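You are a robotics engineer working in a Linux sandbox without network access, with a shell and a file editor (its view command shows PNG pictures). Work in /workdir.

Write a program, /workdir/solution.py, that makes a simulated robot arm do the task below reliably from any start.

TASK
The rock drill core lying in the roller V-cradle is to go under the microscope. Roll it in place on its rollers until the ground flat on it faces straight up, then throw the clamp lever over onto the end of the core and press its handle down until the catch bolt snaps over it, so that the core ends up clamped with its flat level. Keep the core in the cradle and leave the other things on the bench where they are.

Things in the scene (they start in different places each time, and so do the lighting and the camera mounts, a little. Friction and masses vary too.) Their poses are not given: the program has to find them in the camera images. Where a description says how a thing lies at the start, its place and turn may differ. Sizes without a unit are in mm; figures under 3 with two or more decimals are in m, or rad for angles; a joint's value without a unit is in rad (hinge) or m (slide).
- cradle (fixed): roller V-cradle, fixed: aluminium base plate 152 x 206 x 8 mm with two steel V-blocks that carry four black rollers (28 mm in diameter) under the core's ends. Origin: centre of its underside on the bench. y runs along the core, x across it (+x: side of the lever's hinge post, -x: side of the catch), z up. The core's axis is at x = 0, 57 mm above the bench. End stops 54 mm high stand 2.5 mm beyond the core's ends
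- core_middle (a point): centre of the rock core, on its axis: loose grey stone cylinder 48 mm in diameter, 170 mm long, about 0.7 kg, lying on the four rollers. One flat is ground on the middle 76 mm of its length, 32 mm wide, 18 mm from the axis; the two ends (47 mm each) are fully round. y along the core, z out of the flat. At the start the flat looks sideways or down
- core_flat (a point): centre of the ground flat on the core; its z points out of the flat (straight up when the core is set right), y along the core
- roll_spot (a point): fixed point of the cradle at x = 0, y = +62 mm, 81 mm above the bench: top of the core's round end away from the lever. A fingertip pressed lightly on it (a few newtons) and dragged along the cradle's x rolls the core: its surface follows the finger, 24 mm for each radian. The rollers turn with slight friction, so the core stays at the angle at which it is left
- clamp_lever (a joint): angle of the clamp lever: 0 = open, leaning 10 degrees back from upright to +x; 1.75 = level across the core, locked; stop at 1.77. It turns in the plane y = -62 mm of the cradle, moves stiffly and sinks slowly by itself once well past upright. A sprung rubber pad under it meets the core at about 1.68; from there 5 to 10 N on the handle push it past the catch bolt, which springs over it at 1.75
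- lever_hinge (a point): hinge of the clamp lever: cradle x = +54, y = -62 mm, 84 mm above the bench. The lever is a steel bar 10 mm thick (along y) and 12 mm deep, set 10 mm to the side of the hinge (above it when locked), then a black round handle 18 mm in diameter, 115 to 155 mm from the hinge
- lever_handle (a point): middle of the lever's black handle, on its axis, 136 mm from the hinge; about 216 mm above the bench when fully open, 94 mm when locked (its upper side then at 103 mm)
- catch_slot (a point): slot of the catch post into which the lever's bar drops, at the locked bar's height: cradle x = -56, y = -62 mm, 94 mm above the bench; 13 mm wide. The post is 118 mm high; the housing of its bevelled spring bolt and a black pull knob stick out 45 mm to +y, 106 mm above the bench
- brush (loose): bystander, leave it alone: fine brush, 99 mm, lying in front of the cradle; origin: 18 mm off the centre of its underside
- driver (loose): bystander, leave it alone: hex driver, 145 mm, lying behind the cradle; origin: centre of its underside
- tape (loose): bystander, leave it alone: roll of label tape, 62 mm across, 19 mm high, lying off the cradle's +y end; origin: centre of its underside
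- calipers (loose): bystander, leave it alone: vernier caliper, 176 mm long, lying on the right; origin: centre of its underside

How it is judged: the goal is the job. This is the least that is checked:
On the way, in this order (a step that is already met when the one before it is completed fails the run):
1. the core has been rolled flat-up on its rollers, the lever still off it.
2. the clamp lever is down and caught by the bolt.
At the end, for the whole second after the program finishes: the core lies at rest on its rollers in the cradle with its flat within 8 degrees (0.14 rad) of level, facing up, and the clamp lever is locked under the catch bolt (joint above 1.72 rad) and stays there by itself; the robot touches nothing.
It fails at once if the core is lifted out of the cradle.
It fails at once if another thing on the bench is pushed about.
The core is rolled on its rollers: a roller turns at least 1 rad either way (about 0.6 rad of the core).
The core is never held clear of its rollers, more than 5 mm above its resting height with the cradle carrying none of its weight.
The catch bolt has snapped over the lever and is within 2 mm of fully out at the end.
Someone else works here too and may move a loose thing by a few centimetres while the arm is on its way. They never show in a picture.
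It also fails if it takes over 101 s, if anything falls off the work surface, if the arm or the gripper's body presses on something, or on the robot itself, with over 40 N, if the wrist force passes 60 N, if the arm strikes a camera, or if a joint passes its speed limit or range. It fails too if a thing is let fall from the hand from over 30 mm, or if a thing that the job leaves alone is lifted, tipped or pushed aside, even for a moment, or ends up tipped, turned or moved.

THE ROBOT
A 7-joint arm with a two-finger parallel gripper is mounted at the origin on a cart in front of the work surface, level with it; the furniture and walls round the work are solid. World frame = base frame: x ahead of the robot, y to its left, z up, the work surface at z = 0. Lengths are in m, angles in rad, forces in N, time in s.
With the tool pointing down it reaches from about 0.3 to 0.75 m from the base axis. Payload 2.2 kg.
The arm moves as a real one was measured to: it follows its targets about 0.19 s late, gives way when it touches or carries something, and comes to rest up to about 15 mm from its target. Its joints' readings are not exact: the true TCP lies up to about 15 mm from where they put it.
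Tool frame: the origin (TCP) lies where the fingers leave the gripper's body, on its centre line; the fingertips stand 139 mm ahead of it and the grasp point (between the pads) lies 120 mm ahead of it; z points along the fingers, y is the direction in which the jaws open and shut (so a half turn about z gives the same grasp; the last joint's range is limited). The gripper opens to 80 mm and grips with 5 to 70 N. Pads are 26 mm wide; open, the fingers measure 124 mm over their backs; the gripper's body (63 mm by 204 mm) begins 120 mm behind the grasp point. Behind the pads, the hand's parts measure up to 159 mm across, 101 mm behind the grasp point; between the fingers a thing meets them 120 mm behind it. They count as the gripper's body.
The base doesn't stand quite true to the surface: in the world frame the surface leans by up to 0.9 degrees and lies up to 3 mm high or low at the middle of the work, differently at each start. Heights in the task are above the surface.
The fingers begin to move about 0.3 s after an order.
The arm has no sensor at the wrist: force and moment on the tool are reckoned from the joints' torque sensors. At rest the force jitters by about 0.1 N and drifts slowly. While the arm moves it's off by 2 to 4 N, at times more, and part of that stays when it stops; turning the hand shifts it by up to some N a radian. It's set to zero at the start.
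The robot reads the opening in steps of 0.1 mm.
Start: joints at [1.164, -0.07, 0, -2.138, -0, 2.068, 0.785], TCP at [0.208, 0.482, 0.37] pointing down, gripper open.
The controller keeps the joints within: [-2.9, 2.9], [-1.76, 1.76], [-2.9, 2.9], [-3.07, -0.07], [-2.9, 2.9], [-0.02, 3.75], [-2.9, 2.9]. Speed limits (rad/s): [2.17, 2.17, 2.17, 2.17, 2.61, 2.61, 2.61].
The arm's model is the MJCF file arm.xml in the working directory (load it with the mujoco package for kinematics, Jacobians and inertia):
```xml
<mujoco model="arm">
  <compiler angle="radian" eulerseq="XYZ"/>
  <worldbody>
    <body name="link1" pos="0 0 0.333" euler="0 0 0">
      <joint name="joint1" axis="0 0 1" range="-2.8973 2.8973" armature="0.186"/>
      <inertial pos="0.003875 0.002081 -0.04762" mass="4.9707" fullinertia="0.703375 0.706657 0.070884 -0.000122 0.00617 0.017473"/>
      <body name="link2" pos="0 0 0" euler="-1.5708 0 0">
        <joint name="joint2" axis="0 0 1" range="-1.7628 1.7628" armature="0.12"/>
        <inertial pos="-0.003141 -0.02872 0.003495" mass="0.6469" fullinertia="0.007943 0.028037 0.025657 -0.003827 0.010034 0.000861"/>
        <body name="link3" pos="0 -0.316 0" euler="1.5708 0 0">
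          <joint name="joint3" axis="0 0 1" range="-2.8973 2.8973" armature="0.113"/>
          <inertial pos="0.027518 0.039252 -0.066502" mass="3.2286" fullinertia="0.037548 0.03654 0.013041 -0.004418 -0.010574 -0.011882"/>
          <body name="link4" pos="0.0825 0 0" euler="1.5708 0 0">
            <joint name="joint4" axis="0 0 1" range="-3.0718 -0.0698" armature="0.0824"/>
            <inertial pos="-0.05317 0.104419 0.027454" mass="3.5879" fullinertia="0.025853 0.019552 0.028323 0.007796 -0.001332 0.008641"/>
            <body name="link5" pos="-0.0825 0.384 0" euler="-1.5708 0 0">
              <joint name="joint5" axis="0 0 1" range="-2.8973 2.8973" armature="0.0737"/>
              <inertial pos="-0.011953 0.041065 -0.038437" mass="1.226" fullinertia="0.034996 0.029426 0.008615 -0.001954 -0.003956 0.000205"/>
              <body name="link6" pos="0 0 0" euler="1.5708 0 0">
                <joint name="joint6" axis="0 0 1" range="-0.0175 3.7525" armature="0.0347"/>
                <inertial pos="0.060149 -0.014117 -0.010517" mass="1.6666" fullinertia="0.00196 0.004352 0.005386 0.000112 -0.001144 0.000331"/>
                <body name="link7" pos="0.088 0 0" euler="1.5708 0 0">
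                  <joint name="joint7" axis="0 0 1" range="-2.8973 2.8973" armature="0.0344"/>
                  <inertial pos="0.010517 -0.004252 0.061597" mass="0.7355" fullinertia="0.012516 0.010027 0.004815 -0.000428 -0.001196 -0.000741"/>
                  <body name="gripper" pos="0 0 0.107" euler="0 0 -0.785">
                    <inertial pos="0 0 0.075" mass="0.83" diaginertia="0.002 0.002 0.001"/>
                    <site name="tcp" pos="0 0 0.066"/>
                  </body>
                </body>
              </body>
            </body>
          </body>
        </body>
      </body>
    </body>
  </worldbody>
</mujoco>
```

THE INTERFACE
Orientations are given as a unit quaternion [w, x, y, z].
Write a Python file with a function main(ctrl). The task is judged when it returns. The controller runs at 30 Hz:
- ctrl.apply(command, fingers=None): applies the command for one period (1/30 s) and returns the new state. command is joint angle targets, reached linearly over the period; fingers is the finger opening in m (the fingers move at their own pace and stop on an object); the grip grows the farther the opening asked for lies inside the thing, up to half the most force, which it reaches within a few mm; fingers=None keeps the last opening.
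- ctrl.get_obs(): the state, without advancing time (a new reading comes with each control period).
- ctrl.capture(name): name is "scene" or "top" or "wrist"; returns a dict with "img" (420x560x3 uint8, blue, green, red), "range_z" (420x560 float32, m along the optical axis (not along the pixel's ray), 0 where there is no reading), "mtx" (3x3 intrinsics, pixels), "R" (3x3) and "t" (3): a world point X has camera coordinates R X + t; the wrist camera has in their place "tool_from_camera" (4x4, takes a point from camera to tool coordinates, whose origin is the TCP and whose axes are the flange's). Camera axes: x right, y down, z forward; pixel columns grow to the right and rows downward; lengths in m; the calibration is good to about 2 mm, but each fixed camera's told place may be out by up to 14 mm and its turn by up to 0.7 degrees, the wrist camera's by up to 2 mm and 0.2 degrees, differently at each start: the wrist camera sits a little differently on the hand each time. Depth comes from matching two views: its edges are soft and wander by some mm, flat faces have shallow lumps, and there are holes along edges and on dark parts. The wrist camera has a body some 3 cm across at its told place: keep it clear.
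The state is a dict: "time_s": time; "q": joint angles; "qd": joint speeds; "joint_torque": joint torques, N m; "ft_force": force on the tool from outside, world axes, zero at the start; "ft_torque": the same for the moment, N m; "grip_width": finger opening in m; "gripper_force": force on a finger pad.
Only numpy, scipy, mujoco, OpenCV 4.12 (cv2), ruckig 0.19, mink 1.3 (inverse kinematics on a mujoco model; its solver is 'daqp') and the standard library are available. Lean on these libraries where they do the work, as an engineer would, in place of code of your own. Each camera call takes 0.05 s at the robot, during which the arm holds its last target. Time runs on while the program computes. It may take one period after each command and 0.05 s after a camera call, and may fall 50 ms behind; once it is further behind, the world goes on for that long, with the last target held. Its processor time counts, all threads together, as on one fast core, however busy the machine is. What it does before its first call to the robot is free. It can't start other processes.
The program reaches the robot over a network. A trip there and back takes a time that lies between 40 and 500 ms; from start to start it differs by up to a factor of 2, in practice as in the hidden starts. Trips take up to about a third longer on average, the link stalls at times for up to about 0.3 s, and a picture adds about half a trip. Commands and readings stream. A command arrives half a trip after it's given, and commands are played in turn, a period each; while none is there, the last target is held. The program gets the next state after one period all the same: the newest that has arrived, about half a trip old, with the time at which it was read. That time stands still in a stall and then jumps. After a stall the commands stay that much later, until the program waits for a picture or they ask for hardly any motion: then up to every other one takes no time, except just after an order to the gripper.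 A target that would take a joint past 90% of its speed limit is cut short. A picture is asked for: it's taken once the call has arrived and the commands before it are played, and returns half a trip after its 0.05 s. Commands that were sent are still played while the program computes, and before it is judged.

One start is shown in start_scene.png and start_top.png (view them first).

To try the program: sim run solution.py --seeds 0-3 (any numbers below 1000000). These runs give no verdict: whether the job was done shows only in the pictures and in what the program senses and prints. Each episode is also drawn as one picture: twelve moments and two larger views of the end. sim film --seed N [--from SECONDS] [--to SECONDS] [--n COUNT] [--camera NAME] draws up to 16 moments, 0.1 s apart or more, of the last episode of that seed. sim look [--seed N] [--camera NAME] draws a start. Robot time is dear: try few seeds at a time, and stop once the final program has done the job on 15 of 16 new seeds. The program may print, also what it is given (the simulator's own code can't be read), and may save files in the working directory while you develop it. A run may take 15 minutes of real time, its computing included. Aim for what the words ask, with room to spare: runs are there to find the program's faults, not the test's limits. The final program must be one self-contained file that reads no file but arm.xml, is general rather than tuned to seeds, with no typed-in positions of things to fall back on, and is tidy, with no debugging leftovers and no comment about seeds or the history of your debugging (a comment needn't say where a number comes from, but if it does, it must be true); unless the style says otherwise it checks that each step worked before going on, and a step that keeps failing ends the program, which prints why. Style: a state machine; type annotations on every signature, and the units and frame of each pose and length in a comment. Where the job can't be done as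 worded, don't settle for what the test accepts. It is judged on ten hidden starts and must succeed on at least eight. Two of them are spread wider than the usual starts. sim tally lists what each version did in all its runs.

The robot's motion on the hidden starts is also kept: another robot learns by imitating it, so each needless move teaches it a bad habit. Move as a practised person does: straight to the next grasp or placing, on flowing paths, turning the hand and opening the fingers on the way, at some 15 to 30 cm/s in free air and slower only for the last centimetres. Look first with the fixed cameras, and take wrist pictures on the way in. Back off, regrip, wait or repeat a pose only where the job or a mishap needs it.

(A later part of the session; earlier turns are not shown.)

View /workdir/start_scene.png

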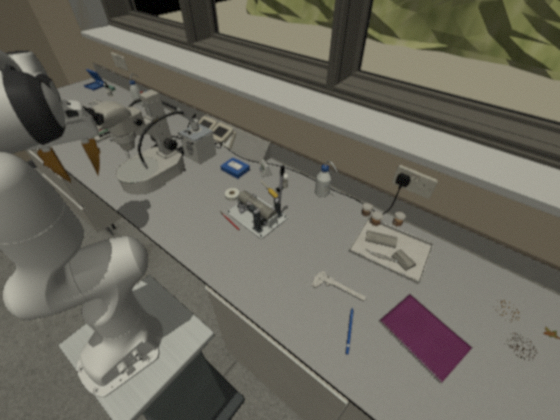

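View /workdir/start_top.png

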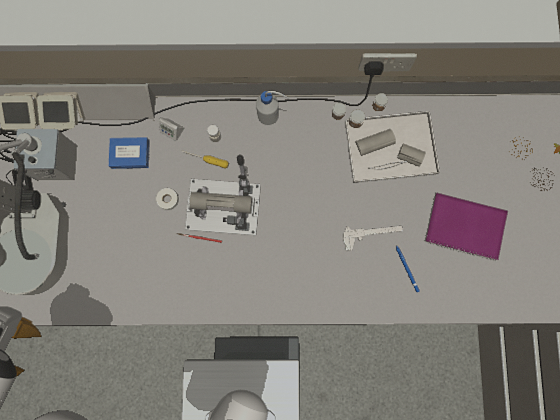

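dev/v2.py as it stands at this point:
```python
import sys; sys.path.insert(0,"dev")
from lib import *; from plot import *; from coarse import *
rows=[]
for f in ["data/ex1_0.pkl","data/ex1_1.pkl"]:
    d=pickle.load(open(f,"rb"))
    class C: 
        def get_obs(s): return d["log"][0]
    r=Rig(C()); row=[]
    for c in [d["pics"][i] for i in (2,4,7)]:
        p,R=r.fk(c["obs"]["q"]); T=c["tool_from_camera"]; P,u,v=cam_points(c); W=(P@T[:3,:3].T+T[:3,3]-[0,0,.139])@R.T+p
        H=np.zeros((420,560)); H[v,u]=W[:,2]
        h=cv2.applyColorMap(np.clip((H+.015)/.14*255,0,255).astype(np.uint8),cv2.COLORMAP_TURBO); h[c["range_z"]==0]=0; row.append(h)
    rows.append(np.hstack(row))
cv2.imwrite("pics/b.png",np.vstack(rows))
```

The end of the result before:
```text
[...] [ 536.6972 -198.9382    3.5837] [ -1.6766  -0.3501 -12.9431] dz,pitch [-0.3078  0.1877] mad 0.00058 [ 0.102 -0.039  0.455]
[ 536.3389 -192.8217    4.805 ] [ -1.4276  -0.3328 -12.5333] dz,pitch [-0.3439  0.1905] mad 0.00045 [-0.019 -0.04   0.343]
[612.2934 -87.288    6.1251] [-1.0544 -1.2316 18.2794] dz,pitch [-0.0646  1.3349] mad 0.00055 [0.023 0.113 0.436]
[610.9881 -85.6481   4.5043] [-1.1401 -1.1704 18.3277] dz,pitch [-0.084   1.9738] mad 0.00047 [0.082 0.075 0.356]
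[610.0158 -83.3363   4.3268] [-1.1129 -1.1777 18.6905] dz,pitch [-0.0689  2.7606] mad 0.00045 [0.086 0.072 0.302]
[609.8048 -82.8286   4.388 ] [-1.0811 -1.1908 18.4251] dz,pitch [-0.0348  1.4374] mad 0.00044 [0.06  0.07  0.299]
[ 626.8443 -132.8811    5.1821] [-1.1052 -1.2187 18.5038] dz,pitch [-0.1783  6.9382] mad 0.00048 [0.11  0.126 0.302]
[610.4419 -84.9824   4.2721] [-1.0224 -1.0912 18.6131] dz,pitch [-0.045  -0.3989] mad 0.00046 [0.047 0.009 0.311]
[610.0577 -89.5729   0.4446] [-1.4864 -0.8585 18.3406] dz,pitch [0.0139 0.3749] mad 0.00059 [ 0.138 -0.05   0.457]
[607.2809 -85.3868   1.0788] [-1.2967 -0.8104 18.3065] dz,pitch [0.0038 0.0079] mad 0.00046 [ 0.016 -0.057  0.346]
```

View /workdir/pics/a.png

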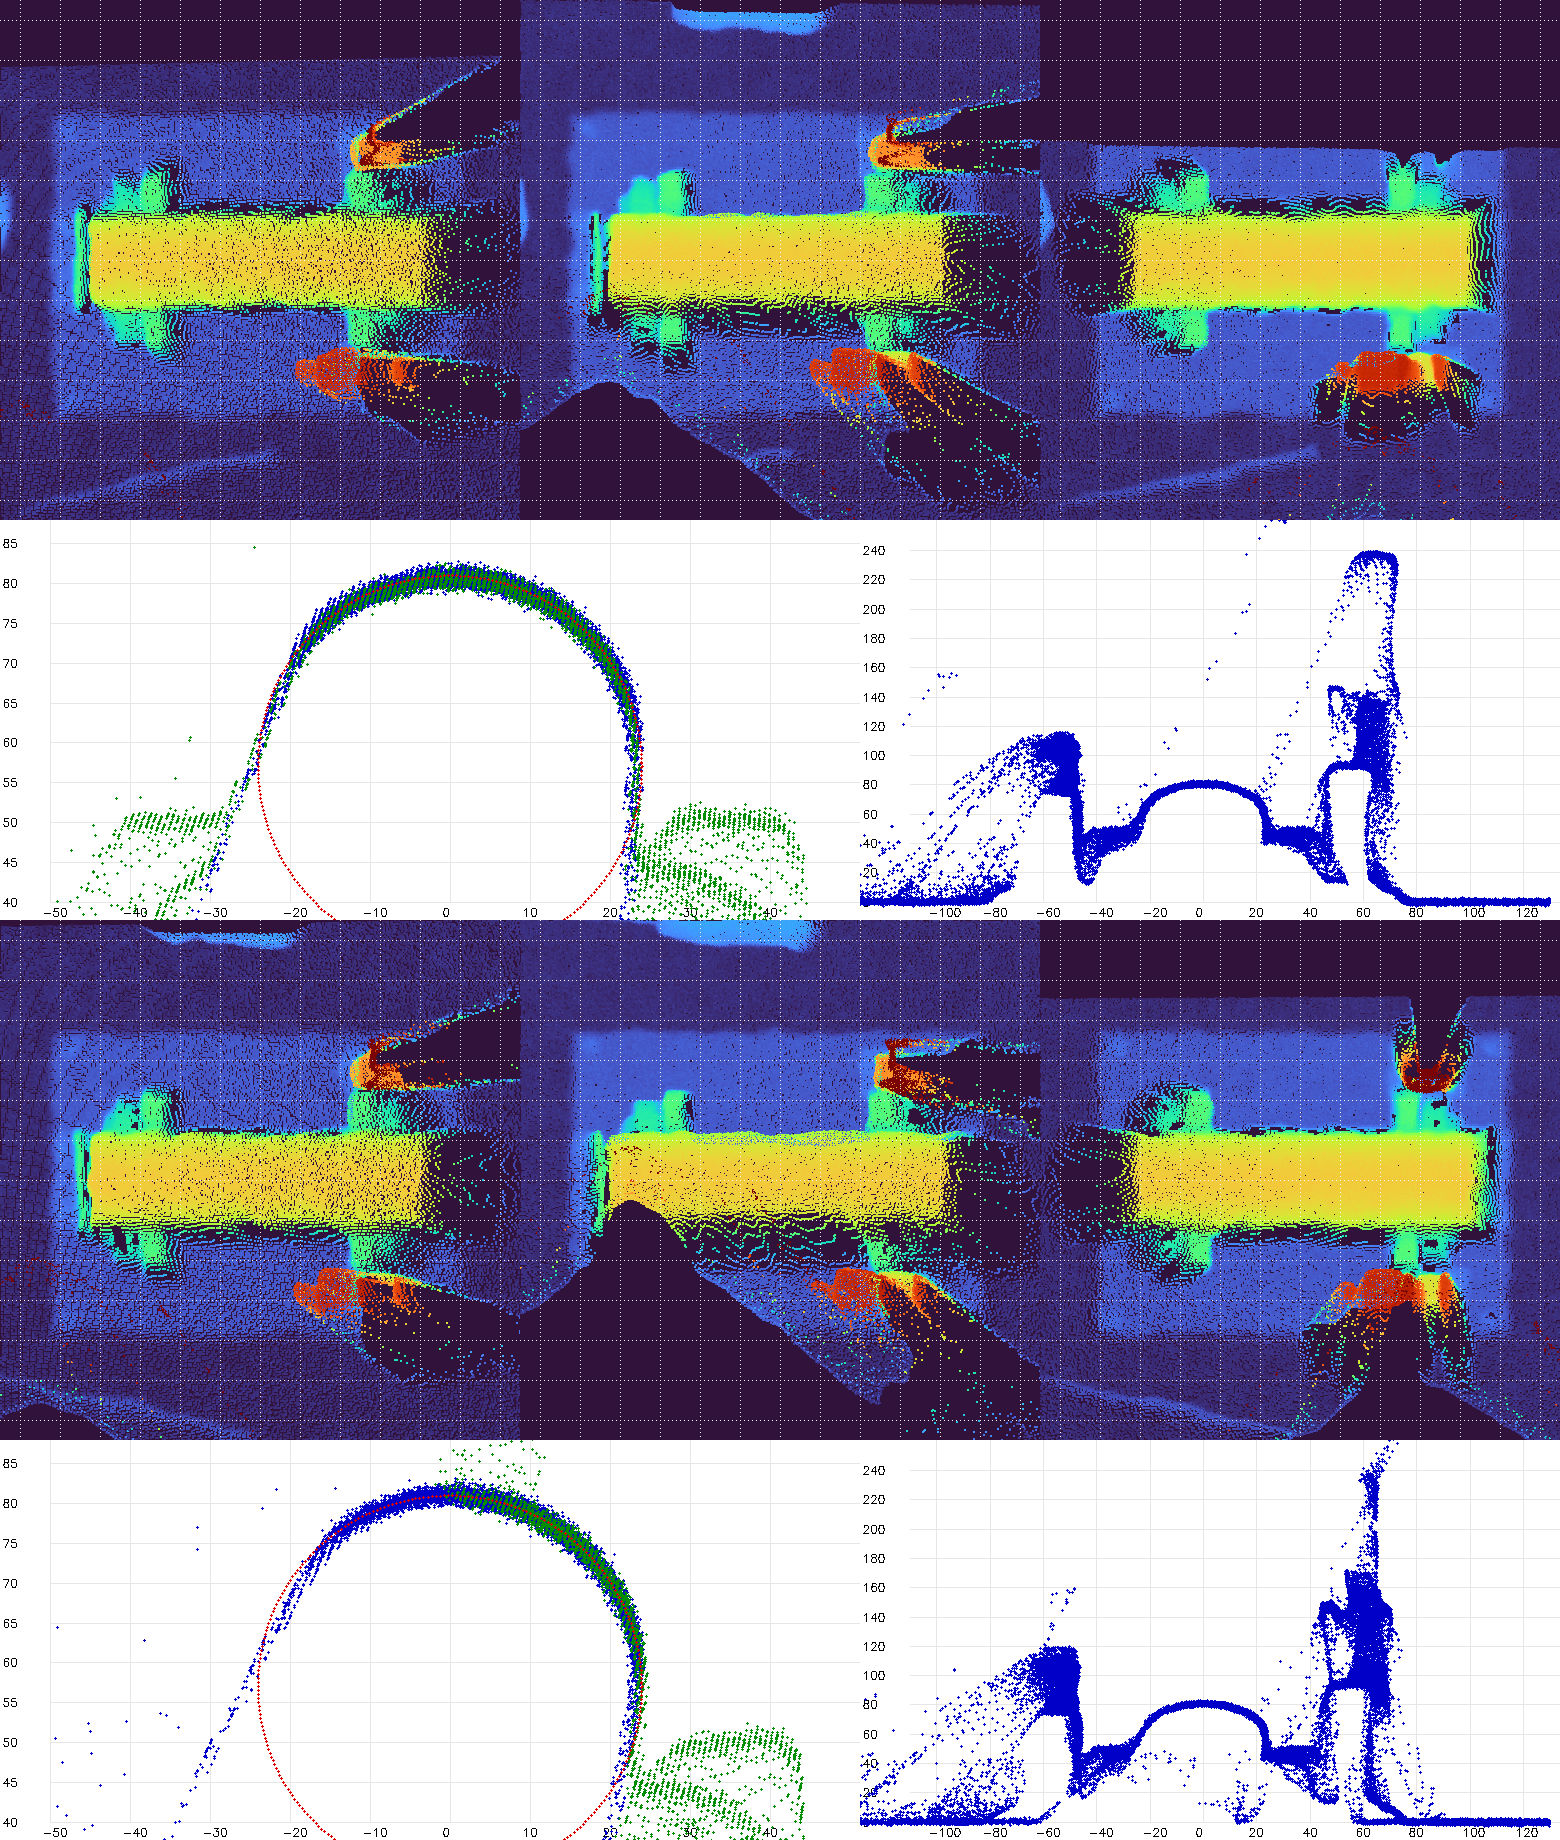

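```bash
cd /workdir; cat > solution.py <<'E'
"""Roll a drill core flat-up in its roller cradle, then lock the clamp lever over it.

Units are m, rad, N and s throughout. Frames:
  world   the robot's base frame, as the joint readings place things in it;
  cradle  origin under the cradle's centre, x towards the hinge post, y along the core, z up;
  tool    z along the fingers, y along the jaws; the wrist camera sits on its +x side.
The "tip" is the point midway between the fingertips. The flat's angle is measured about the
cradle's y axis: 0 is straight up, positive leans towards the cradle's +x.
"""
from __future__ import annotations

from dataclasses import dataclass
from enum import Enum, auto
from typing import Any, Callable

import cv2
import mink
import mujoco
import numpy as np
import ruckig
from scipy.interpolate import BPoly, interp1d
from scipy.ndimage import gaussian_filter1d
from scipy.optimize import least_squares
from scipy.spatial.transform import Rotation

Array = np.ndarray
Picture = dict[str, Any]

# The cradle and the core (m, cradle frame; lever angles in rad).
PLATE_HALF = (0.076, 0.103)
PLATE_HEIGHT = 0.008
AXIS_HEIGHT = 0.057
CORE_RADIUS = 0.024
CORE_HALF_LENGTH = 0.085
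FLAT_DISTANCE = 0.018
FLAT_HALF_LENGTH = 0.038
ROLL_Y = 0.062
HINGE = np.array([0.054, -0.062, 0.084])
CATCH_X = -0.056
LEVER_OFFSET = 0.010  # from the hinge to the lever's centre line
LEVER_UPRIGHT = np.radians(10)
LEVER_ON_CORE = 1.68
LEVER_CAUGHT = 1.72
LEVER_STOP = 1.77
BAR_HALF = (0.005, 0.006)  # along y, and across the bar in the lever's plane
HANDLE_RADIUS = 0.009
HANDLE_SPAN = (0.115, 0.155)  # along the lever, from the hinge

# The hand (m, tool frame).
TIP_AHEAD = 0.139  # of the TCP
TIP_HALF_WIDTH = 0.013  # along x
FORK_GAP = 0.008  # jaw opening: the two fingertips straddle the round handle
POINTING_DOWN = Rotation.from_euler("x", np.pi)

# The arm's response, fitted to logged moves: joint springs and dampers (N m/rad, N m s/rad),
# Cartesian ones at the flange (three of translation, three of rotation), and the torque
# (N m) at which each joint slides forwards and backwards.
PERIOD = 1 / 30
JOINT_STIFFNESS = np.array([40.0, 30.0, 50.0, 25.0, 35.0, 25.0, 10.0])
JOINT_DAMPING = np.array([4.5, 6.7, 5.6, 5.2, 3.3, 2.3, 1.1])
FLANGE_STIFFNESS = np.repeat([400.0, 15.0], 3)
FLANGE_DAMPING = np.repeat([37.0, 2.0], 3)
FRICTION_FORWARD = np.array([0.80, -0.15, 0.70, 1.60, 1.03, 0.75, 0.33])
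FRICTION_BACKWARD = np.array([-0.60, -2.27, -0.50, -0.06, -0.75, -0.48, -0.47])

# Motion (m/s, N, rad).
TRAVEL_SPEED = 0.30
NEAR_SPEED = 0.18
TOUCH_SPEED = 0.035
ROLL_SPEED = 0.06
ROLL_FORCE = 4.0
LOCK_FORCE = 14.0
FORCE_LIMIT = 35.0
LONGEST_STROKE = np.radians(135)
LEVEL_GOAL = np.radians(3.0)
LEVEL_LIMIT = np.radians(8.0)

# Where the tip is held for wrist pictures (m, cradle frame).
FIRST_VIEW = np.array([-0.005, 0.075, 0.170])
CORE_VIEW = np.array([-0.005, 0.055, 0.110])
LOCK_VIEW = np.array([-0.085, HINGE[1], 0.155])

MAX_LOOKS = 3
MAX_STROKES = 8
MAX_PRESSES = 3


class StepFailed(Exception):
    """A step cannot be completed; the message says why."""


@dataclass(frozen=True)
class Pose:
    """A frame's origin (m) and orientation in the world frame."""

    origin: Array
    rotation: Rotation

    def to_world(self, points: Array) -> Array:
        return points @ self.rotation.as_matrix().T + self.origin

    def to_local(self, points: Array) -> Array:
        return (points - self.origin) @ self.rotation.as_matrix()

    def moved(self, shift: Array, turn: Array) -> Pose:
        """This frame shifted (m) and turned (rotation vector, rad), both in its own axes."""
        return Pose(self.to_world(np.asarray(shift)), self.rotation * Rotation.from_rotvec(turn))


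# ---------------------------------------------------------------- perception


@dataclass(frozen=True)
class View:
    """A wrist picture as points, with the place of the camera (m, world frame)."""

    points: Array
    eye: Array


def depth_points(picture: Picture) -> Array:
    """Each pixel's point (m, camera frame), rows x columns x 3; zero where there is no reading."""
    depth, matrix = picture["range_z"], picture["mtx"]
    rows, columns = np.indices(depth.shape, dtype=np.float32)
    return np.dstack([(columns - matrix[0, 2]) / matrix[0, 0] * depth,
                      (rows - matrix[1, 2]) / matrix[1, 1] * depth, depth])


def wrist_view(picture: Picture, tip: Pose) -> View:
    """The points of a picture taken with the tip at `tip`, less the fingers and their blur."""
    mount = picture["tool_from_camera"]
    eye = mount[:3, 3] - [0.0, 0.0, TIP_AHEAD]  # m, tool axes, from the tip
    points = depth_points(picture) @ mount[:3, :3].T + eye
    seen = picture["range_z"] > 0
    fingers = seen & (points[..., 2] < 0) & (abs(points[..., 0]) < 0.03) & (abs(points[..., 1]) < 0.06)
    blurred = cv2.dilate(fingers.astype(np.uint8), np.ones((17, 17), np.uint8))
    return View(tip.to_world(points[seen & (blurred == 0)]), tip.to_world(eye))


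def fit_bench(points: Array) -> Array:
    """(a, b, c) of the near-level plane z = a x + b y + c on which most points (m) lie."""
    design = np.column_stack([points[:, :2], np.ones(len(points))])
    plane = np.array([0.0, 0.0, np.median(points[:, 2])])
    for gate in (0.02, 0.01, 0.005, 0.003):
        near = abs(points[:, 2] - design @ plane) < gate
        plane = np.linalg.lstsq(design[near], points[near, 2], rcond=None)[0]
    return plane


def cradle_relief(x: Array, y: Array) -> Array:
    """Rough height (m) of the loaded cradle over the points (x, y) (m, cradle frame)."""
    core = AXIS_HEIGHT + np.sqrt(np.maximum(CORE_RADIUS**2 - x**2, 0))
    return np.select(
        [(abs(x - CATCH_X) < 0.011) & (abs(y + 0.052) < 0.027),
         (abs(x - HINGE[0]) < 0.012) & (abs(y - HINGE[1]) < 0.014),
         (abs(x) < CORE_RADIUS) & (abs(y) < CORE_HALF_LENGTH),
         (abs(x) < 0.045) & (abs(abs(y) - 0.058) < 0.014),
         (abs(x) < PLATE_HALF[0]) & (abs(y) < PLATE_HALF[1])],
        [0.11, 0.09, core, 0.046, PLATE_HEIGHT]).astype(np.float32)


def find_cradle(picture: Picture) -> Pose | None:
    """The cradle's rough pose, by matching its relief to a fixed camera's height map."""
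    corner, cell, shape = np.array([0.25, -0.55]), 0.005, (120, 220)  # the bench in reach (m, world)
    points = (depth_points(picture)[picture["range_z"] > 0] - picture["t"]) @ picture["R"]
    index = np.floor((points[:, :2] - corner) / cell).astype(int)
    inside = ((index >= 0) & (index < shape)).all(axis=1)
    points, index = points[inside], index[inside]
    plane = fit_bench(points[::5])
    heights = np.full(shape, -1, np.float32)
    above = points[:, 2] - points[:, :2] @ plane[:2] - plane[2]
    np.maximum.at(heights, tuple(index.T), np.clip(above, 0, 0.12))
    for _ in range(4):
        heights = np.where(heights < 0, cv2.dilate(heights, np.ones((3, 3))), heights)
    heights = np.maximum(heights, 0)

    half = 22  # cells
    x, y = np.mgrid[-half:half + 1, -half:half + 1] * cell
    matches = []
    for yaw in np.radians(np.arange(-90, 91, 3)):
        cos, sin = np.cos(yaw), np.sin(yaw)
        relief = cv2.GaussianBlur(cradle_relief(cos * x + sin * y, cos * y - sin * x), (0, 0), 1)
        misfit, _, (column, row), _ = cv2.minMaxLoc(cv2.matchTemplate(heights, relief, cv2.TM_SQDIFF))
        matches.append((misfit / (relief**2).sum(), yaw, row, column))
    misfit, yaw, row, column = min(matches)
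    if misfit > 0.6:
        return None
    centre = corner + (np.array([row, column]) + half + 0.5) * cell
    return Pose(np.append(centre, 0.0), Rotation.from_euler("z", yaw))


def core_distance(points: Array, flat: float | None) -> Array:
    """Signed distance (m) of points (m, cradle frame) from the core, its flat at angle `flat`."""
    x, z = points[:, 0], points[:, 2] - AXIS_HEIGHT
    distance = np.hypot(x, z) - CORE_RADIUS
    if flat is None:
        return distance
    ground = np.maximum(distance, x * np.sin(flat) + z * np.cos(flat) - FLAT_DISTANCE)
    return np.where(abs(points[:, 1]) < FLAT_HALF_LENGTH, ground, distance)


def sight_offset(points: Array, eye: Array) -> Array:
    """How far (m, + towards +x) each point's line of sight passes from the core's axis."""
    ray = points[:, ::2] - eye[::2]
    return (ray[:, 0] * (eye[2] - AXIS_HEIGHT) - ray[:, 1] * eye[0]) / np.linalg.norm(ray, axis=1)


def core_points(view: View, cradle: Pose, slack: float) -> Array:
    """Points (m, cradle frame) within `slack` (m) of the core, clear of its blurred edges."""
    points = cradle.to_local(view.points)
    along = abs(points[:, 1])
    points = points[(core_distance(points, None) < slack) & (points[:, 2] > AXIS_HEIGHT)
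                    & (along < CORE_HALF_LENGTH - 0.008) & (abs(along - FLAT_HALF_LENGTH) > 0.006)]
    return points[abs(sight_offset(points, cradle.to_local(view.eye))) < CORE_RADIUS - 0.004]


def align_to_core(points: Array, cradle: Pose, flat: float | None) -> tuple[Pose, float | None, float]:
    """Refine the cradle's pose and the flat's angle on `points` (m, cradle frame).

    Also returns the points' median distance (m) from the fitted core.
    """
    points = points[::len(points) // 2500 + 1]

    def distances(change: Array) -> Array:
        across, up, yaw, roll = change
        moved = points - [across, 0.0, up]
        moved[:, 0] += yaw * moved[:, 1]
        return core_distance(moved, None if flat is None else flat + roll)

    fit = least_squares(distances, np.zeros(4), loss="soft_l1", f_scale=0.0007,
                        x_scale=[1.0, 1.0, 20.0, 50.0], xtol=1e-3, max_nfev=20)
    across, up, yaw, roll = fit.x
    return (cradle.moved([across, 0.0, up], [0.0, 0.0, yaw]),
            None if flat is None else flat + roll, float(np.median(abs(fit.fun))))


def search_flat(points: Array) -> float | None:
    """The flat's rough angle from the core's points (m, cradle frame); None if it is hidden."""
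    middle = points[abs(points[:, 1]) < FLAT_HALF_LENGTH]
    middle = middle[::len(middle) // 1500 + 1]

    def misfit(flat: float | None) -> float:
        return float(np.mean(np.minimum(core_distance(middle, flat)**2, 0.003**2)))

    best = min(np.radians(np.arange(-140, 141, 3)), key=misfit)
    return best if misfit(best) < 0.85 * misfit(None) else None


def measure_core(view: View, guess: Pose) -> tuple[Pose, float | None] | None:
    """The cradle's pose and the flat's angle (None if hidden); None if the core is not made out.

    `guess` may be a few centimetres out. The bench gives the tilt, the base plate's +y edge
    the place along the core, and the core the rest.
    """
    points = guess.to_local(view.points[::3])
    x, y = abs(points[:, :2]).T
    around = points[((x > 0.10) | (y > 0.13)) & (np.hypot(x, y) < 0.28)]
    if len(around) < 1000:
        return None
    slope_x, slope_y, height = fit_bench(around[::4])
    cradle = guess.moved([0.0, 0.0, height], [slope_y, -slope_x, 0.0])

    x, y, z = cradle.to_local(view.points[::3]).T
    ridge = (abs(z - AXIS_HEIGHT - 0.019) < 0.008) & (abs(x) < 0.07) & (abs(y - 0.03) < 0.04)
    if ridge.sum() < 200:
        return None
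    across = np.median(x[ridge])
    rim = (abs(abs(x - across) - 0.05) < 0.02) & (abs(y - PLATE_HALF[1]) < 0.06) & (z < 0.013)
    order = np.argsort(y[rim])
    on_plate = np.cumsum(np.sign(z[rim][order] - PLATE_HEIGHT / 2))
    if len(order) < 200 or min(on_plate.max(), on_plate.max() - on_plate[-1]) < 50:
        return None
    along = y[rim][order][on_plate.argmax()] - PLATE_HALF[1]
    cradle = cradle.moved([across, along, 0.0], np.zeros(3))

    points = core_points(view, cradle, slack=0.008)
    ends = points[abs(points[:, 1]) > FLAT_HALF_LENGTH]
    if len(ends) < 300 or len(points) - len(ends) < 1000:
        return None
    cradle, _, _ = align_to_core(ends, cradle, None)
    points = core_points(view, cradle, slack=0.004)
    cradle, flat, scatter = align_to_core(points, cradle, search_flat(points))
    return (cradle, flat) if scatter < 0.0012 else None


def lever_axes(angle: float | Array) -> tuple[Array, Array]:
    """Unit vectors (cradle frame) along the lever and out of its back, at a lever angle."""
    sin, cos = np.sin(LEVER_UPRIGHT - angle), np.cos(LEVER_UPRIGHT - angle)
    return np.stack([sin, 0 * sin, cos], axis=-1), np.stack([cos, 0 * sin, -sin], axis=-1)


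def measure_lever(view: View, cradle: Pose) -> float | None:
    """The angle at which the lever's bar best covers the points seen in its plane, or None."""
    points = cradle.to_local(view.points) - HINGE
    reach = np.hypot(points[:, 0], points[:, 2])
    points = points[(abs(points[:, 1]) < 0.009) & (reach > 0.035) & (reach < 0.095) & (points[:, 2] > 0.004)]
    if len(points) < 60:
        return None
    angles = np.arange(-0.1, LEVER_STOP + 0.1, 0.005)
    along, back = (points[::len(points) // 600 + 1] @ axis.T for axis in lever_axes(angles))
    back -= LEVER_OFFSET
    sideways = abs(points[::len(points) // 600 + 1, 1:2])
    distance = np.maximum(abs(back) - BAR_HALF[1], sideways - BAR_HALF[0])
    cover = (np.exp(-(distance / 0.002)**2) * (along > 0)).mean(axis=0)
    return float(angles[cover.argmax()]) if cover.max() > 0.2 else None


# -------------------------------------------------------------------- motion
# A "target" is a row of nine numbers in the world frame: the tip's position (m), the hand's
# turn from POINTING_DOWN (rotation vector, rad), and the force (N) the tip is to press with.


def targets(cradle: Pose, tips: Array, lean: float | Array = 0.0, force: Array | None = None) -> Array:
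    """Targets for tips (m) and forces (N) in the cradle frame, with the jaws along the core.

    `lean` (rad) swings the fingers from straight down towards the cradle's +x.
    """
    turn = cradle.rotation * Rotation.from_rotvec(np.multiply.outer(lean, [0.0, -1.0, 0.0]))
    force = np.zeros(3) if force is None else cradle.rotation.apply(force)
    return np.concatenate(np.broadcast_arrays(cradle.to_world(np.asarray(tips)), turn.as_rotvec(), force), axis=-1)


class Path:
    """A timed run of targets, built leg by leg."""

    def __init__(self, start: Array) -> None:
        self.times = [0.0]  # s
        self.rows = [start]
        self.speed = 0.0  # m/s at the end so far

    @property
    def end(self) -> Array:
        return self.rows[-1]

    def trace(self, rows: Array, speed: float, end_speed: float = 0.0) -> None:
        """Run through closely spaced targets at up to `speed`, leaving at `end_speed` (m/s)."""
        run = np.append(0.0, np.cumsum(np.linalg.norm(np.diff(rows[:, :3], axis=0), axis=1) + 1e-9))
        request, profile = ruckig.InputParameter(1), ruckig.Trajectory(1)
        request.current_velocity, request.target_velocity = [self.speed], [end_speed]
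        request.target_position = [run[-1]]
        request.max_velocity, request.max_acceleration, request.max_jerk = [speed], [0.6], [4.0]
        ruckig.Ruckig(1).calculate(request, profile)
        times = np.linspace(0.0, profile.duration, int(4 * profile.duration / PERIOD) + 2)[1:]
        reached = np.clip([profile.at_time(time)[0][0] for time in times], 0.0, run[-1])
        self.times.extend(self.times[-1] + times)
        self.rows.extend(interp1d(run, rows, axis=0)(reached))
        self.speed = end_speed

    def curve(self, controls: list[Array], speed: float, end_speed: float = 0.0) -> None:
        """Go on along the Bezier curve with these control targets, to the last of them."""
        bezier = BPoly(np.array([self.end, *controls])[:, None], [0.0, 1.0])
        self.trace(bezier(np.linspace(0.0, 1.0, 200)), speed, end_speed)

    def blend(self, row: Array, duration: float) -> None:
        """Change evenly to a target at or very near the present place, over `duration` (s)."""
        self.times.append(self.times[-1] + duration)
        self.rows.append(row)
        self.speed = 0.0

    def samples(self) -> Array:
        """One target for each control period, with the corners rounded, ending at rest."""
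        times = np.clip(np.arange(-PERIOD, self.times[-1] + 5 * PERIOD, PERIOD), 0.0, self.times[-1])
        return gaussian_filter1d(interp1d(self.times, self.rows, axis=0)(times), 1.0, axis=0, mode="nearest")


class Arm:
    """Plays paths on the compliant arm.

    The link is too slow for feedback, so each command leads the wanted joint angles by the
    spring deflection that supplies the path's inertia, damping, friction and pressing force.
    """

    def __init__(self, ctrl: Any) -> None:
        self.ctrl = ctrl
        self.model = mujoco.MjModel.from_xml_path("arm.xml")
        self.data = mujoco.MjData(self.model)
        self.flange = self.model.body("gripper").id
        self.configuration = mink.Configuration(self.model)
        self.reach = mink.FrameTask("tcp", "site", position_cost=1.0, orientation_cost=0.5, lm_damping=1.0)
        self.elbow = mink.PostureTask(self.model, cost=[0.001, 0.001, 0.02, 0.001, 0.001, 0.001, 0.001])
        self.limits = [mink.ConfigurationLimit(self.model, min_distance_from_limits=0.1)]
        self.joints = np.array(ctrl.get_obs()["q"])  # rad, where the last path ended
        self.elbow.set_target(self.joints)
        self.friction = np.clip(0.0, FRICTION_BACKWARD, FRICTION_FORWARD)  # N m now allowed for
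        tip = self.tip_pose(self.joints)
        self.target = np.concatenate([tip.origin, (tip.rotation * POINTING_DOWN.inv()).as_rotvec(), np.zeros(3)])

    def tip_pose(self, joints: Array) -> Pose:
        """The tip, with the tool's axes, at these joint angles; leaves the model posed there."""
        self.data.qpos[:] = joints
        mujoco.mj_forward(self.model, self.data)
        site = self.data.site("tcp")
        axes = site.xmat.reshape(3, 3)
        return Pose(site.xpos + TIP_AHEAD * axes[:, 2], Rotation.from_matrix(axes))

    def solve(self, target: Array, near: Array) -> Array:
        """The joint angles next to `near` that meet a target."""
        axes = (Rotation.from_rotvec(target[3:6]) * POINTING_DOWN).as_matrix()
        self.reach.set_target(mink.SE3.from_rotation_and_translation(
            mink.SO3.from_matrix(axes), target[:3] - TIP_AHEAD * axes[:, 2]))
        self.configuration.update(near)
        for _ in range(2):
            step = mink.solve_ik(self.configuration, [self.reach, self.elbow], 1.0, "daqp", limits=self.limits)
            self.configuration.integrate_inplace(step, 1.0)
        if np.linalg.norm(self.reach.compute_error(self.configuration)[:3]) > 0.005:
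            raise StepFailed("the path leaves the arm's reach")
        return self.configuration.q.copy()

    def command(self, before: Array, now: Array, after: Array, force: Array) -> Array:
        """The command under which the joints pass these three angles, pressing with `force`."""
        span = FRICTION_FORWARD - FRICTION_BACKWARD
        slide = np.clip((after - now) / 0.001, -0.34, 0.34)  # a reversal takes 1 mrad, or 3 periods
        self.friction = np.clip(self.friction + span * slide, FRICTION_BACKWARD, FRICTION_FORWARD)

        tip = self.tip_pose(now)
        flange_jacobian, tip_jacobian, torque = np.zeros((6, 7)), np.zeros((3, 7)), np.zeros(7)
        mujoco.mj_jacBody(self.model, self.data, flange_jacobian[:3], flange_jacobian[3:], self.flange)
        mujoco.mj_jac(self.model, self.data, tip_jacobian, None, tip.origin, self.flange)
        mujoco.mj_mulM(self.model, self.data, torque, (after - 2 * now + before) / PERIOD**2)
        stiffness = np.diag(JOINT_STIFFNESS) + flange_jacobian.T * FLANGE_STIFFNESS @ flange_jacobian
        damping = np.diag(JOINT_DAMPING) + flange_jacobian.T * FLANGE_DAMPING @ flange_jacobian
        torque += damping @ (after - before) / (2 * PERIOD) + self.friction + tip_jacobian.T @ force
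        return now + np.linalg.solve(stiffness, torque)

    def play(self, path: Path) -> None:
        """Move along a path, with the fingers held at the fork's gap."""
        before = now = self.joints
        for target in path.samples():
            after = self.solve(target, now)
            state = self.ctrl.apply(self.command(before, now, after, self.target[6:]), FORK_GAP)
            before, now, self.target = now, after, target
            if np.linalg.norm(state["ft_force"]) > FORCE_LIMIT:
                raise StepFailed("the hand met unexpected resistance")
        self.joints = now

    def look(self) -> View:
        """Take a wrist picture from where the last path came to rest."""
        picture = self.ctrl.capture("wrist")
        return wrist_view(picture, self.tip_pose(self.ctrl.get_obs()["q"]))


def stroke_targets(cradle: Pose, turn: float, force: float) -> Array:
    """Targets along which the fingertips roll the core by `turn` (rad), pressing with `force` (N).

    The fingertips' straight ends run over the core's crown like a rack. A longer stroke begins
    and ends with one of their corners riding the core's flank.
    """
    rolled = np.linspace(-turn / 2, turn / 2, 100)
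    rack = np.clip(CORE_RADIUS * rolled, -TIP_HALF_WIDTH, TIP_HALF_WIDTH)
    flank = rolled - rack / CORE_RADIUS
    normal = np.column_stack([np.sin(flank), np.zeros_like(flank), np.cos(flank)])
    tips = [0.0, ROLL_Y, AXIS_HEIGHT] + CORE_RADIUS * normal + np.outer(rack, [1.0, 0.0, 0.0])
    return targets(cradle, tips, force=-force * normal)


def lever_targets(cradle: Pose, angles: Array) -> Array:
    """Targets at which the fingertips bear on the back of the handle, at these lever angles.

    Their corner pushes the upright handle's middle, then works outwards so that they come down
    clear of the catch post. The fingers lean out where the handle is too far to reach from above.
    """
    along, back = lever_axes(angles)
    radius = np.interp(angles, [0.6, 1.6], [0.138, 0.157])
    corner = HINGE + radius[:, None] * along + (LEVER_OFFSET + HANDLE_RADIUS - 0.001) * back
    excess = np.linalg.norm(cradle.to_world(corner[0])[:2]) - 0.69
    lean = np.clip(3.5 * excess, 0.0, 0.6) * np.clip(1 - (angles - angles[0]) / 1.2, 0.0, 1.0)
    tips = corner + TIP_HALF_WIDTH * np.column_stack([np.cos(lean), np.zeros_like(lean), np.sin(lean)])
    return targets(cradle, tips, lean)


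def unloaded(target: Array, shift: Array = np.zeros(3)) -> Array:
    """A target without its force, shifted by `shift` (m, world frame)."""
    return np.concatenate([target[:3] + shift, target[3:6], np.zeros(3)])


# ------------------------------------------------------------- state machine


class State(Enum):
    SURVEY = auto()
    APPROACH = auto()
    INSPECT = auto()
    ROLL = auto()
    CLAMP = auto()
    VERIFY = auto()
    DONE = auto()


class Job:
    """The task's state machine: each state's method acts, checks, and names the next state."""

    def __init__(self, ctrl: Any) -> None:
        self.ctrl = ctrl
        self.arm = Arm(ctrl)
        self.cradle: Pose  # set by SURVEY, refined by each wrist picture
        self.flat: float | None = None  # rad; None while the flat is hidden
        self.lever = 0.0  # rad; taken as fully open until it is seen
        self.failed_looks = 0
        self.strokes = 0
        self.presses = 0

    def run(self) -> None:
        steps: dict[State, Callable[[], State]] = {
            State.SURVEY: self.survey, State.APPROACH: self.approach, State.INSPECT: self.inspect,
            State.ROLL: self.roll, State.CLAMP: self.clamp, State.VERIFY: self.verify}
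        state = State.SURVEY
        try:
            while state is not State.DONE:
                state = steps[state]()
        except StepFailed as failure:
            print(f"Stopped in {state.name}: {failure}.")

    def up(self, height: float) -> Array:
        """A shift (m, world frame) of `height` (m) along the cradle's z."""
        return self.cradle.rotation.apply([0.0, 0.0, height])

    def survey(self) -> State:
        """Find the cradle with the fixed cameras."""
        for camera in ("top", "scene", "top"):
            cradle = find_cradle(self.ctrl.capture(camera))
            if cradle is not None:
                self.cradle = cradle
                return State.APPROACH
        raise StepFailed("the fixed cameras do not show the cradle")

    def approach(self) -> State:
        """Bring the hand over the core's free end, turning it and closing the fingers on the way."""
        view = targets(self.cradle, FIRST_VIEW - [0.02 * self.failed_looks, 0.0, -0.03 * self.failed_looks])
        path = Path(self.arm.target)
        midway = (path.end + view) / 2
        midway[2] = max(path.end[2], view[2])
        path.curve([midway, view], TRAVEL_SPEED)
        self.arm.play(path)
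        return State.INSPECT

    def inspect(self) -> State:
        """Measure the cradle, the flat and the lever, and decide whether the core needs rolling."""
        view = self.arm.look()
        measured = measure_core(view, self.cradle)
        if measured is None:
            self.failed_looks += 1
            if self.failed_looks >= MAX_LOOKS:
                raise StepFailed("the wrist camera cannot make out the core")
            return State.APPROACH
        self.cradle, self.flat = measured
        lever = measure_lever(view, self.cradle)
        if lever is not None:
            self.lever = lever
        print(f"After {self.strokes} strokes: flat", "hidden" if self.flat is None else f"at {np.degrees(self.flat):.1f} degrees", lever)
        if self.flat is not None and abs(self.flat) < LEVEL_GOAL:
            return State.CLAMP
        if self.strokes >= MAX_STROKES:
            raise StepFailed(f"the flat is not level after {self.strokes} strokes")
        return State.ROLL

    def roll(self) -> State:
        """Roll the core with one stroke of the fingertips and lift them off to look."""
        # The camera looks from the +x side, so a hidden flat is nearer to coming up from -x.
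        turn = LONGEST_STROKE if self.flat is None else float(np.clip(-self.flat, -LONGEST_STROKE, LONGEST_STROKE))
        stroke = stroke_targets(self.cradle, turn, ROLL_FORCE)
        first, last = stroke[0], stroke[-1]
        path = Path(self.arm.target)
        path.curve([unloaded(first, self.up(0.03)), unloaded(first, self.up(0.006))], NEAR_SPEED, TOUCH_SPEED)
        path.curve([unloaded(first)], TOUCH_SPEED)
        path.blend(first, 0.15)
        path.trace(stroke, ROLL_SPEED)
        path.blend(unloaded(last), 0.15)
        path.curve([unloaded(last, self.up(0.015)), unloaded(last, self.up(0.03)), targets(self.cradle, CORE_VIEW)], NEAR_SPEED)
        self.arm.play(path)
        self.strokes += 1
        return State.INSPECT

    def clamp(self) -> State:
        """Come round behind the handle, draw the lever over and press it under the catch bolt."""
        throw = lever_targets(self.cradle, np.linspace(self.lever - 0.1, LEVER_ON_CORE - 0.12, 200))
        landing = lever_targets(self.cradle, np.linspace(LEVER_ON_CORE - 0.12, LEVER_STOP, 30))
        path = Path(self.arm.target)
        behind = unloaded(throw[0], self.cradle.rotation.apply([0.025, 0.0, 0.0]))
        beside = unloaded(behind, self.cradle.rotation.apply([0.0, 0.06, -0.02]))
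        path.curve([beside, behind, throw[0]], 0.22, 0.07)
        path.trace(throw, NEAR_SPEED, TOUCH_SPEED)
        press = np.outer(np.linspace(0, 1, 30), self.up(-LOCK_FORCE))
        landing[:, 6:] = press
        path.trace(landing, TOUCH_SPEED)
        path.blend(path.end, 0.2)
        path.blend(unloaded(path.end), 0.3)
        path.curve([targets(self.cradle, LOCK_VIEW)], NEAR_SPEED)
        self.arm.play(path)
        self.presses += 1
        return State.VERIFY

    def verify(self) -> State:
        view = self.arm.look()
        measured = measure_core(view, self.cradle)
        print("end", measured and np.degrees(measured[1]), measure_lever(view, measured[0] if measured else self.cradle))
        return State.DONE


def main(ctrl: Any) -> None:
    Job(ctrl).run()
E
cat > dev/wrap.py <<'E'

import pickle as _pk, time as _tm
_main=main
class _Log:
    def __init__(s,c): s.c=c; s.log=[]; s.pics=[]; s.job=None
    def get_obs(s): return s.c.get_obs()
    def apply(s,q,f=None):
        o=s.c.apply(q,f); s.log.append(dict(cmd=np.array(q),target=s.job.arm.target.copy(),**o)); return o
    def capture(s,n):
        c=s.c.capture(n); s.pics.append(dict(c,obs=s.c.get_obs(),name=n,n=len(s.log),guess=(lambda p:p and (p.origin,p.rotation.as_matrix()))(getattr(s.job,"cradle",None)))); return c
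def main(ctrl):
    L=_Log(ctrl); L.job=Job(L)
    try: L.job.run()
    finally:
        i=0
        while True:
            try: f=open(f"data/run_{i}.pkl","xb"); break
            except FileExistsError: i+=1
        _pk.dump(dict(log=L.log,pics=L.pics),f); print("saved run",i)
E
cat > dev/go.sh <<'E'
#!/bin/bash
cd /workdir; cat solution.py dev/wrap.py > dev/logged.py; sim run dev/logged.py --seeds $1
E
chmod +x dev/go.sh
cat > dev/t1.py <<'E'
import sys,pickle,time; sys.path[:0]=["dev","."]
from solution import *
np.set_printoptions(precision=4,suppress=True,linewidth=160)
class C:
    def get_obs(s): return {"q":np.array([1.164, -0.07, 0, -2.138, -0, 2.068, 0.785])}
    def apply(s,q,f): s.l.append(q); return {"ft_force":np.zeros(3)}
arm=Arm(C())
for fn in ["data/ex1_0.pkl","data/ex1_1.pkl"]:
    d=pickle.load(open(fn,"rb")); g=find_cradle(d["pics"][0]); s=find_cradle(d["pics"][1]); print(g.origin,g.rotation.as_rotvec(),s and (s.origin,s.rotation.as_rotvec()))
    for c in d["pics"][2:]:
        t=time.time(); v=wrist_view(c,arm.tip_pose(c["obs"]["q"])); m=measure_core(v,g)
        print(m and (m[0].origin*1e3,m[0].rotation.as_euler("xyz",degrees=True),m[1],measure_lever(v,m[0])),time.time()-t)
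c=C(); c.l=[]; j=Job(c); j.cradle=g
for f in (j.approach,j.roll,j.clamp):
    c.l=[]; t=time.time(); f(); print(len(c.l)/30,time.time()-t,abs(np.diff(c.l,axis=0)).max(0)*30)
E
OMP_NUM_THREADS=1 python dev/t1.py
```

```text
[ 0.5275 -0.1625  0.    ] [ 0.      0.     -0.2094] (array([ 0.5425, -0.1725,  0.    ]), array([ 0.    ,  0.    , -0.2094]))
(array([ 541.3817, -192.3631,    7.8483]), array([ -1.1228,  -0.6857, -13.024 ]), None, 0.3450000000000004) 0.05236697196960449
(array([ 540.0209, -190.8162,    5.9561]), array([ -1.2405,  -0.6015, -12.4642]), None, 0.17000000000000023) 0.05272245407104492
(array([ 539.5495, -189.2652,    5.4696]), array([ -1.1794,  -0.6012, -12.4207]), None, None) 0.04634904861450195
(array([ 539.6432, -188.8386,    5.7385]), array([ -1.1293,  -0.6027, -12.4698]), None, None) 0.05132555961608887
(array([ 539.308 , -190.1509,    5.3339]), array([ -1.2017,  -0.6009, -12.3622]), None, None) 0.044074296951293945
(array([ 541.1398, -188.64  ,    5.4649]), array([ -1.137 ,  -0.6396, -12.2873]), None, None) 0.04653453826904297
(array([ 537.5256, -195.6491,    3.1274]), array([ -1.6984,  -0.3422, -12.9378]), None, 0.16000000000000023) 0.04815483093261719
(array([ 536.8032, -190.9746,    4.4047]), array([ -1.4265,  -0.3496, -12.5733]), None, None) 0.0486454963684082
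[ 0.6175 -0.0675  0.    ] [0.     0.     0.3142] (array([ 0.5925, -0.0525,  0.    ]), array([0.    , 0.    , 0.3142]))
(array([611.8241, -85.7389,   6.0061]), array([-1.0802, -1.2349, 18.4548]), None, 0.22000000000000028) 0.04765176773071289
(array([610.546 , -84.3543,   4.4015]), array([-1.1418, -1.1825, 18.3043]), None, 0.21000000000000027) 0.050217390060424805
(array([609.3602, -81.4335,   4.1827]), array([-1.111 , -1.1976, 18.4247]), None, None) 0.04862070083618164
(array([609.559 , -82.2381,   4.3712]), array([-1.0852, -1.1948, 18.4496]), None, None) 0.048021554946899414
None 0.017130374908447266
(array([608.5009, -79.4047,   4.126 ]), array([-1.0371, -1.0988, 18.6517]), None, None) 0.04983258247375488
(array([610.053 , -89.6759,   0.4953]), array([-1.4936, -0.8568, 18.3075]), None, 0.2300000000000003) 0.04516196250915527
(array([607.3076, -85.1829,   1.0634]), array([-1.2968, -0.7945, 18.2417]), None, 0.37500000000000044) 0.047603607177734375
2.933333333333333 0.03096914291381836 [0.642  0.5099 0.0918 0.513  0.0549 0.3602 0.3578]
3.6333333333333333 0.036134958267211914 [0.2692 0.6271 0.1223 0.8336 0.0662 0.6013 0.4478]
5.566666666666666 0.055568695068359375 [0.2014 0.8449 0.1052 1.2801 0.4434 0.7144 0.3876]
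```

```bash
cd /workdir; sed -i 's/            self.lever = lever$/            self.lever = 0.0/' solution.py; dev/go.sh 2-3
```

```text
seed 2: ran (28.41 s, 0.16 s of it while the program computed)
  peaks (forces smoothed over 0.04 s; joint_speed as a share of its limit): {'wrist_N': 7.95, 'joint_speed': 0.3}
  printed:
    After 0 strokes: flat hidden 0.28500000000000036
    After 1 strokes: flat at -9.9 degrees 0.2400000000000003
    After 2 strokes: flat at -8.0 degrees 0.28000000000000036
    After 3 strokes: flat at -6.4 degrees 0.27500000000000036
    After 4 strokes: flat at -6.3 degrees 0.19500000000000026
    After 5 strokes: flat at -5.9 degrees 0.28500000000000036
    After 6 strokes: flat at -5.6 degrees 0.25000000000000033
    After 7 strokes: flat at -5.3 degrees 0.27500000000000036
    After 8 strokes: flat at -5.2 degrees 0.26000000000000034
    Stopped in INSPECT: the flat is not level after 8 strokes.
    saved run 1
seed 3: ran (27.77 s, 0.12 s of it while the program computed)
  peaks (forces smoothed over 0.04 s; joint_speed as a share of its limit): {'wrist_N': 3.3, 'joint_speed': 0.31}
  printed:
    After 0 strokes: flat at 74.4 degrees 0.10000000000000017
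    After 1 strokes: flat at 14.5 degrees 0.05000000000000013
    After 2 strokes: flat at 10.4 degrees 0.06000000000000014
    After 3 strokes: flat at 9.3 degrees 0.05500000000000013
    After 4 strokes: flat at 9.0 degrees 0.04500000000000012
    After 5 strokes: flat at 8.5 degrees 0.04000000000000012
    After 6 strokes: flat at 8.0 degrees 0.06000000000000014
    After 7 strokes: flat at 8.1 degrees 0.05000000000000013
    After 8 strokes: flat at 8.0 degrees 0.04000000000000012
    Stopped in INSPECT: the flat is not level after 8 strokes.
    saved run 0
seed 2 drawn, picture: /workdir/pics/film_8_2.png
seed 3 drawn, picture: /workdir/pics/film_8_3.png
2 run
```

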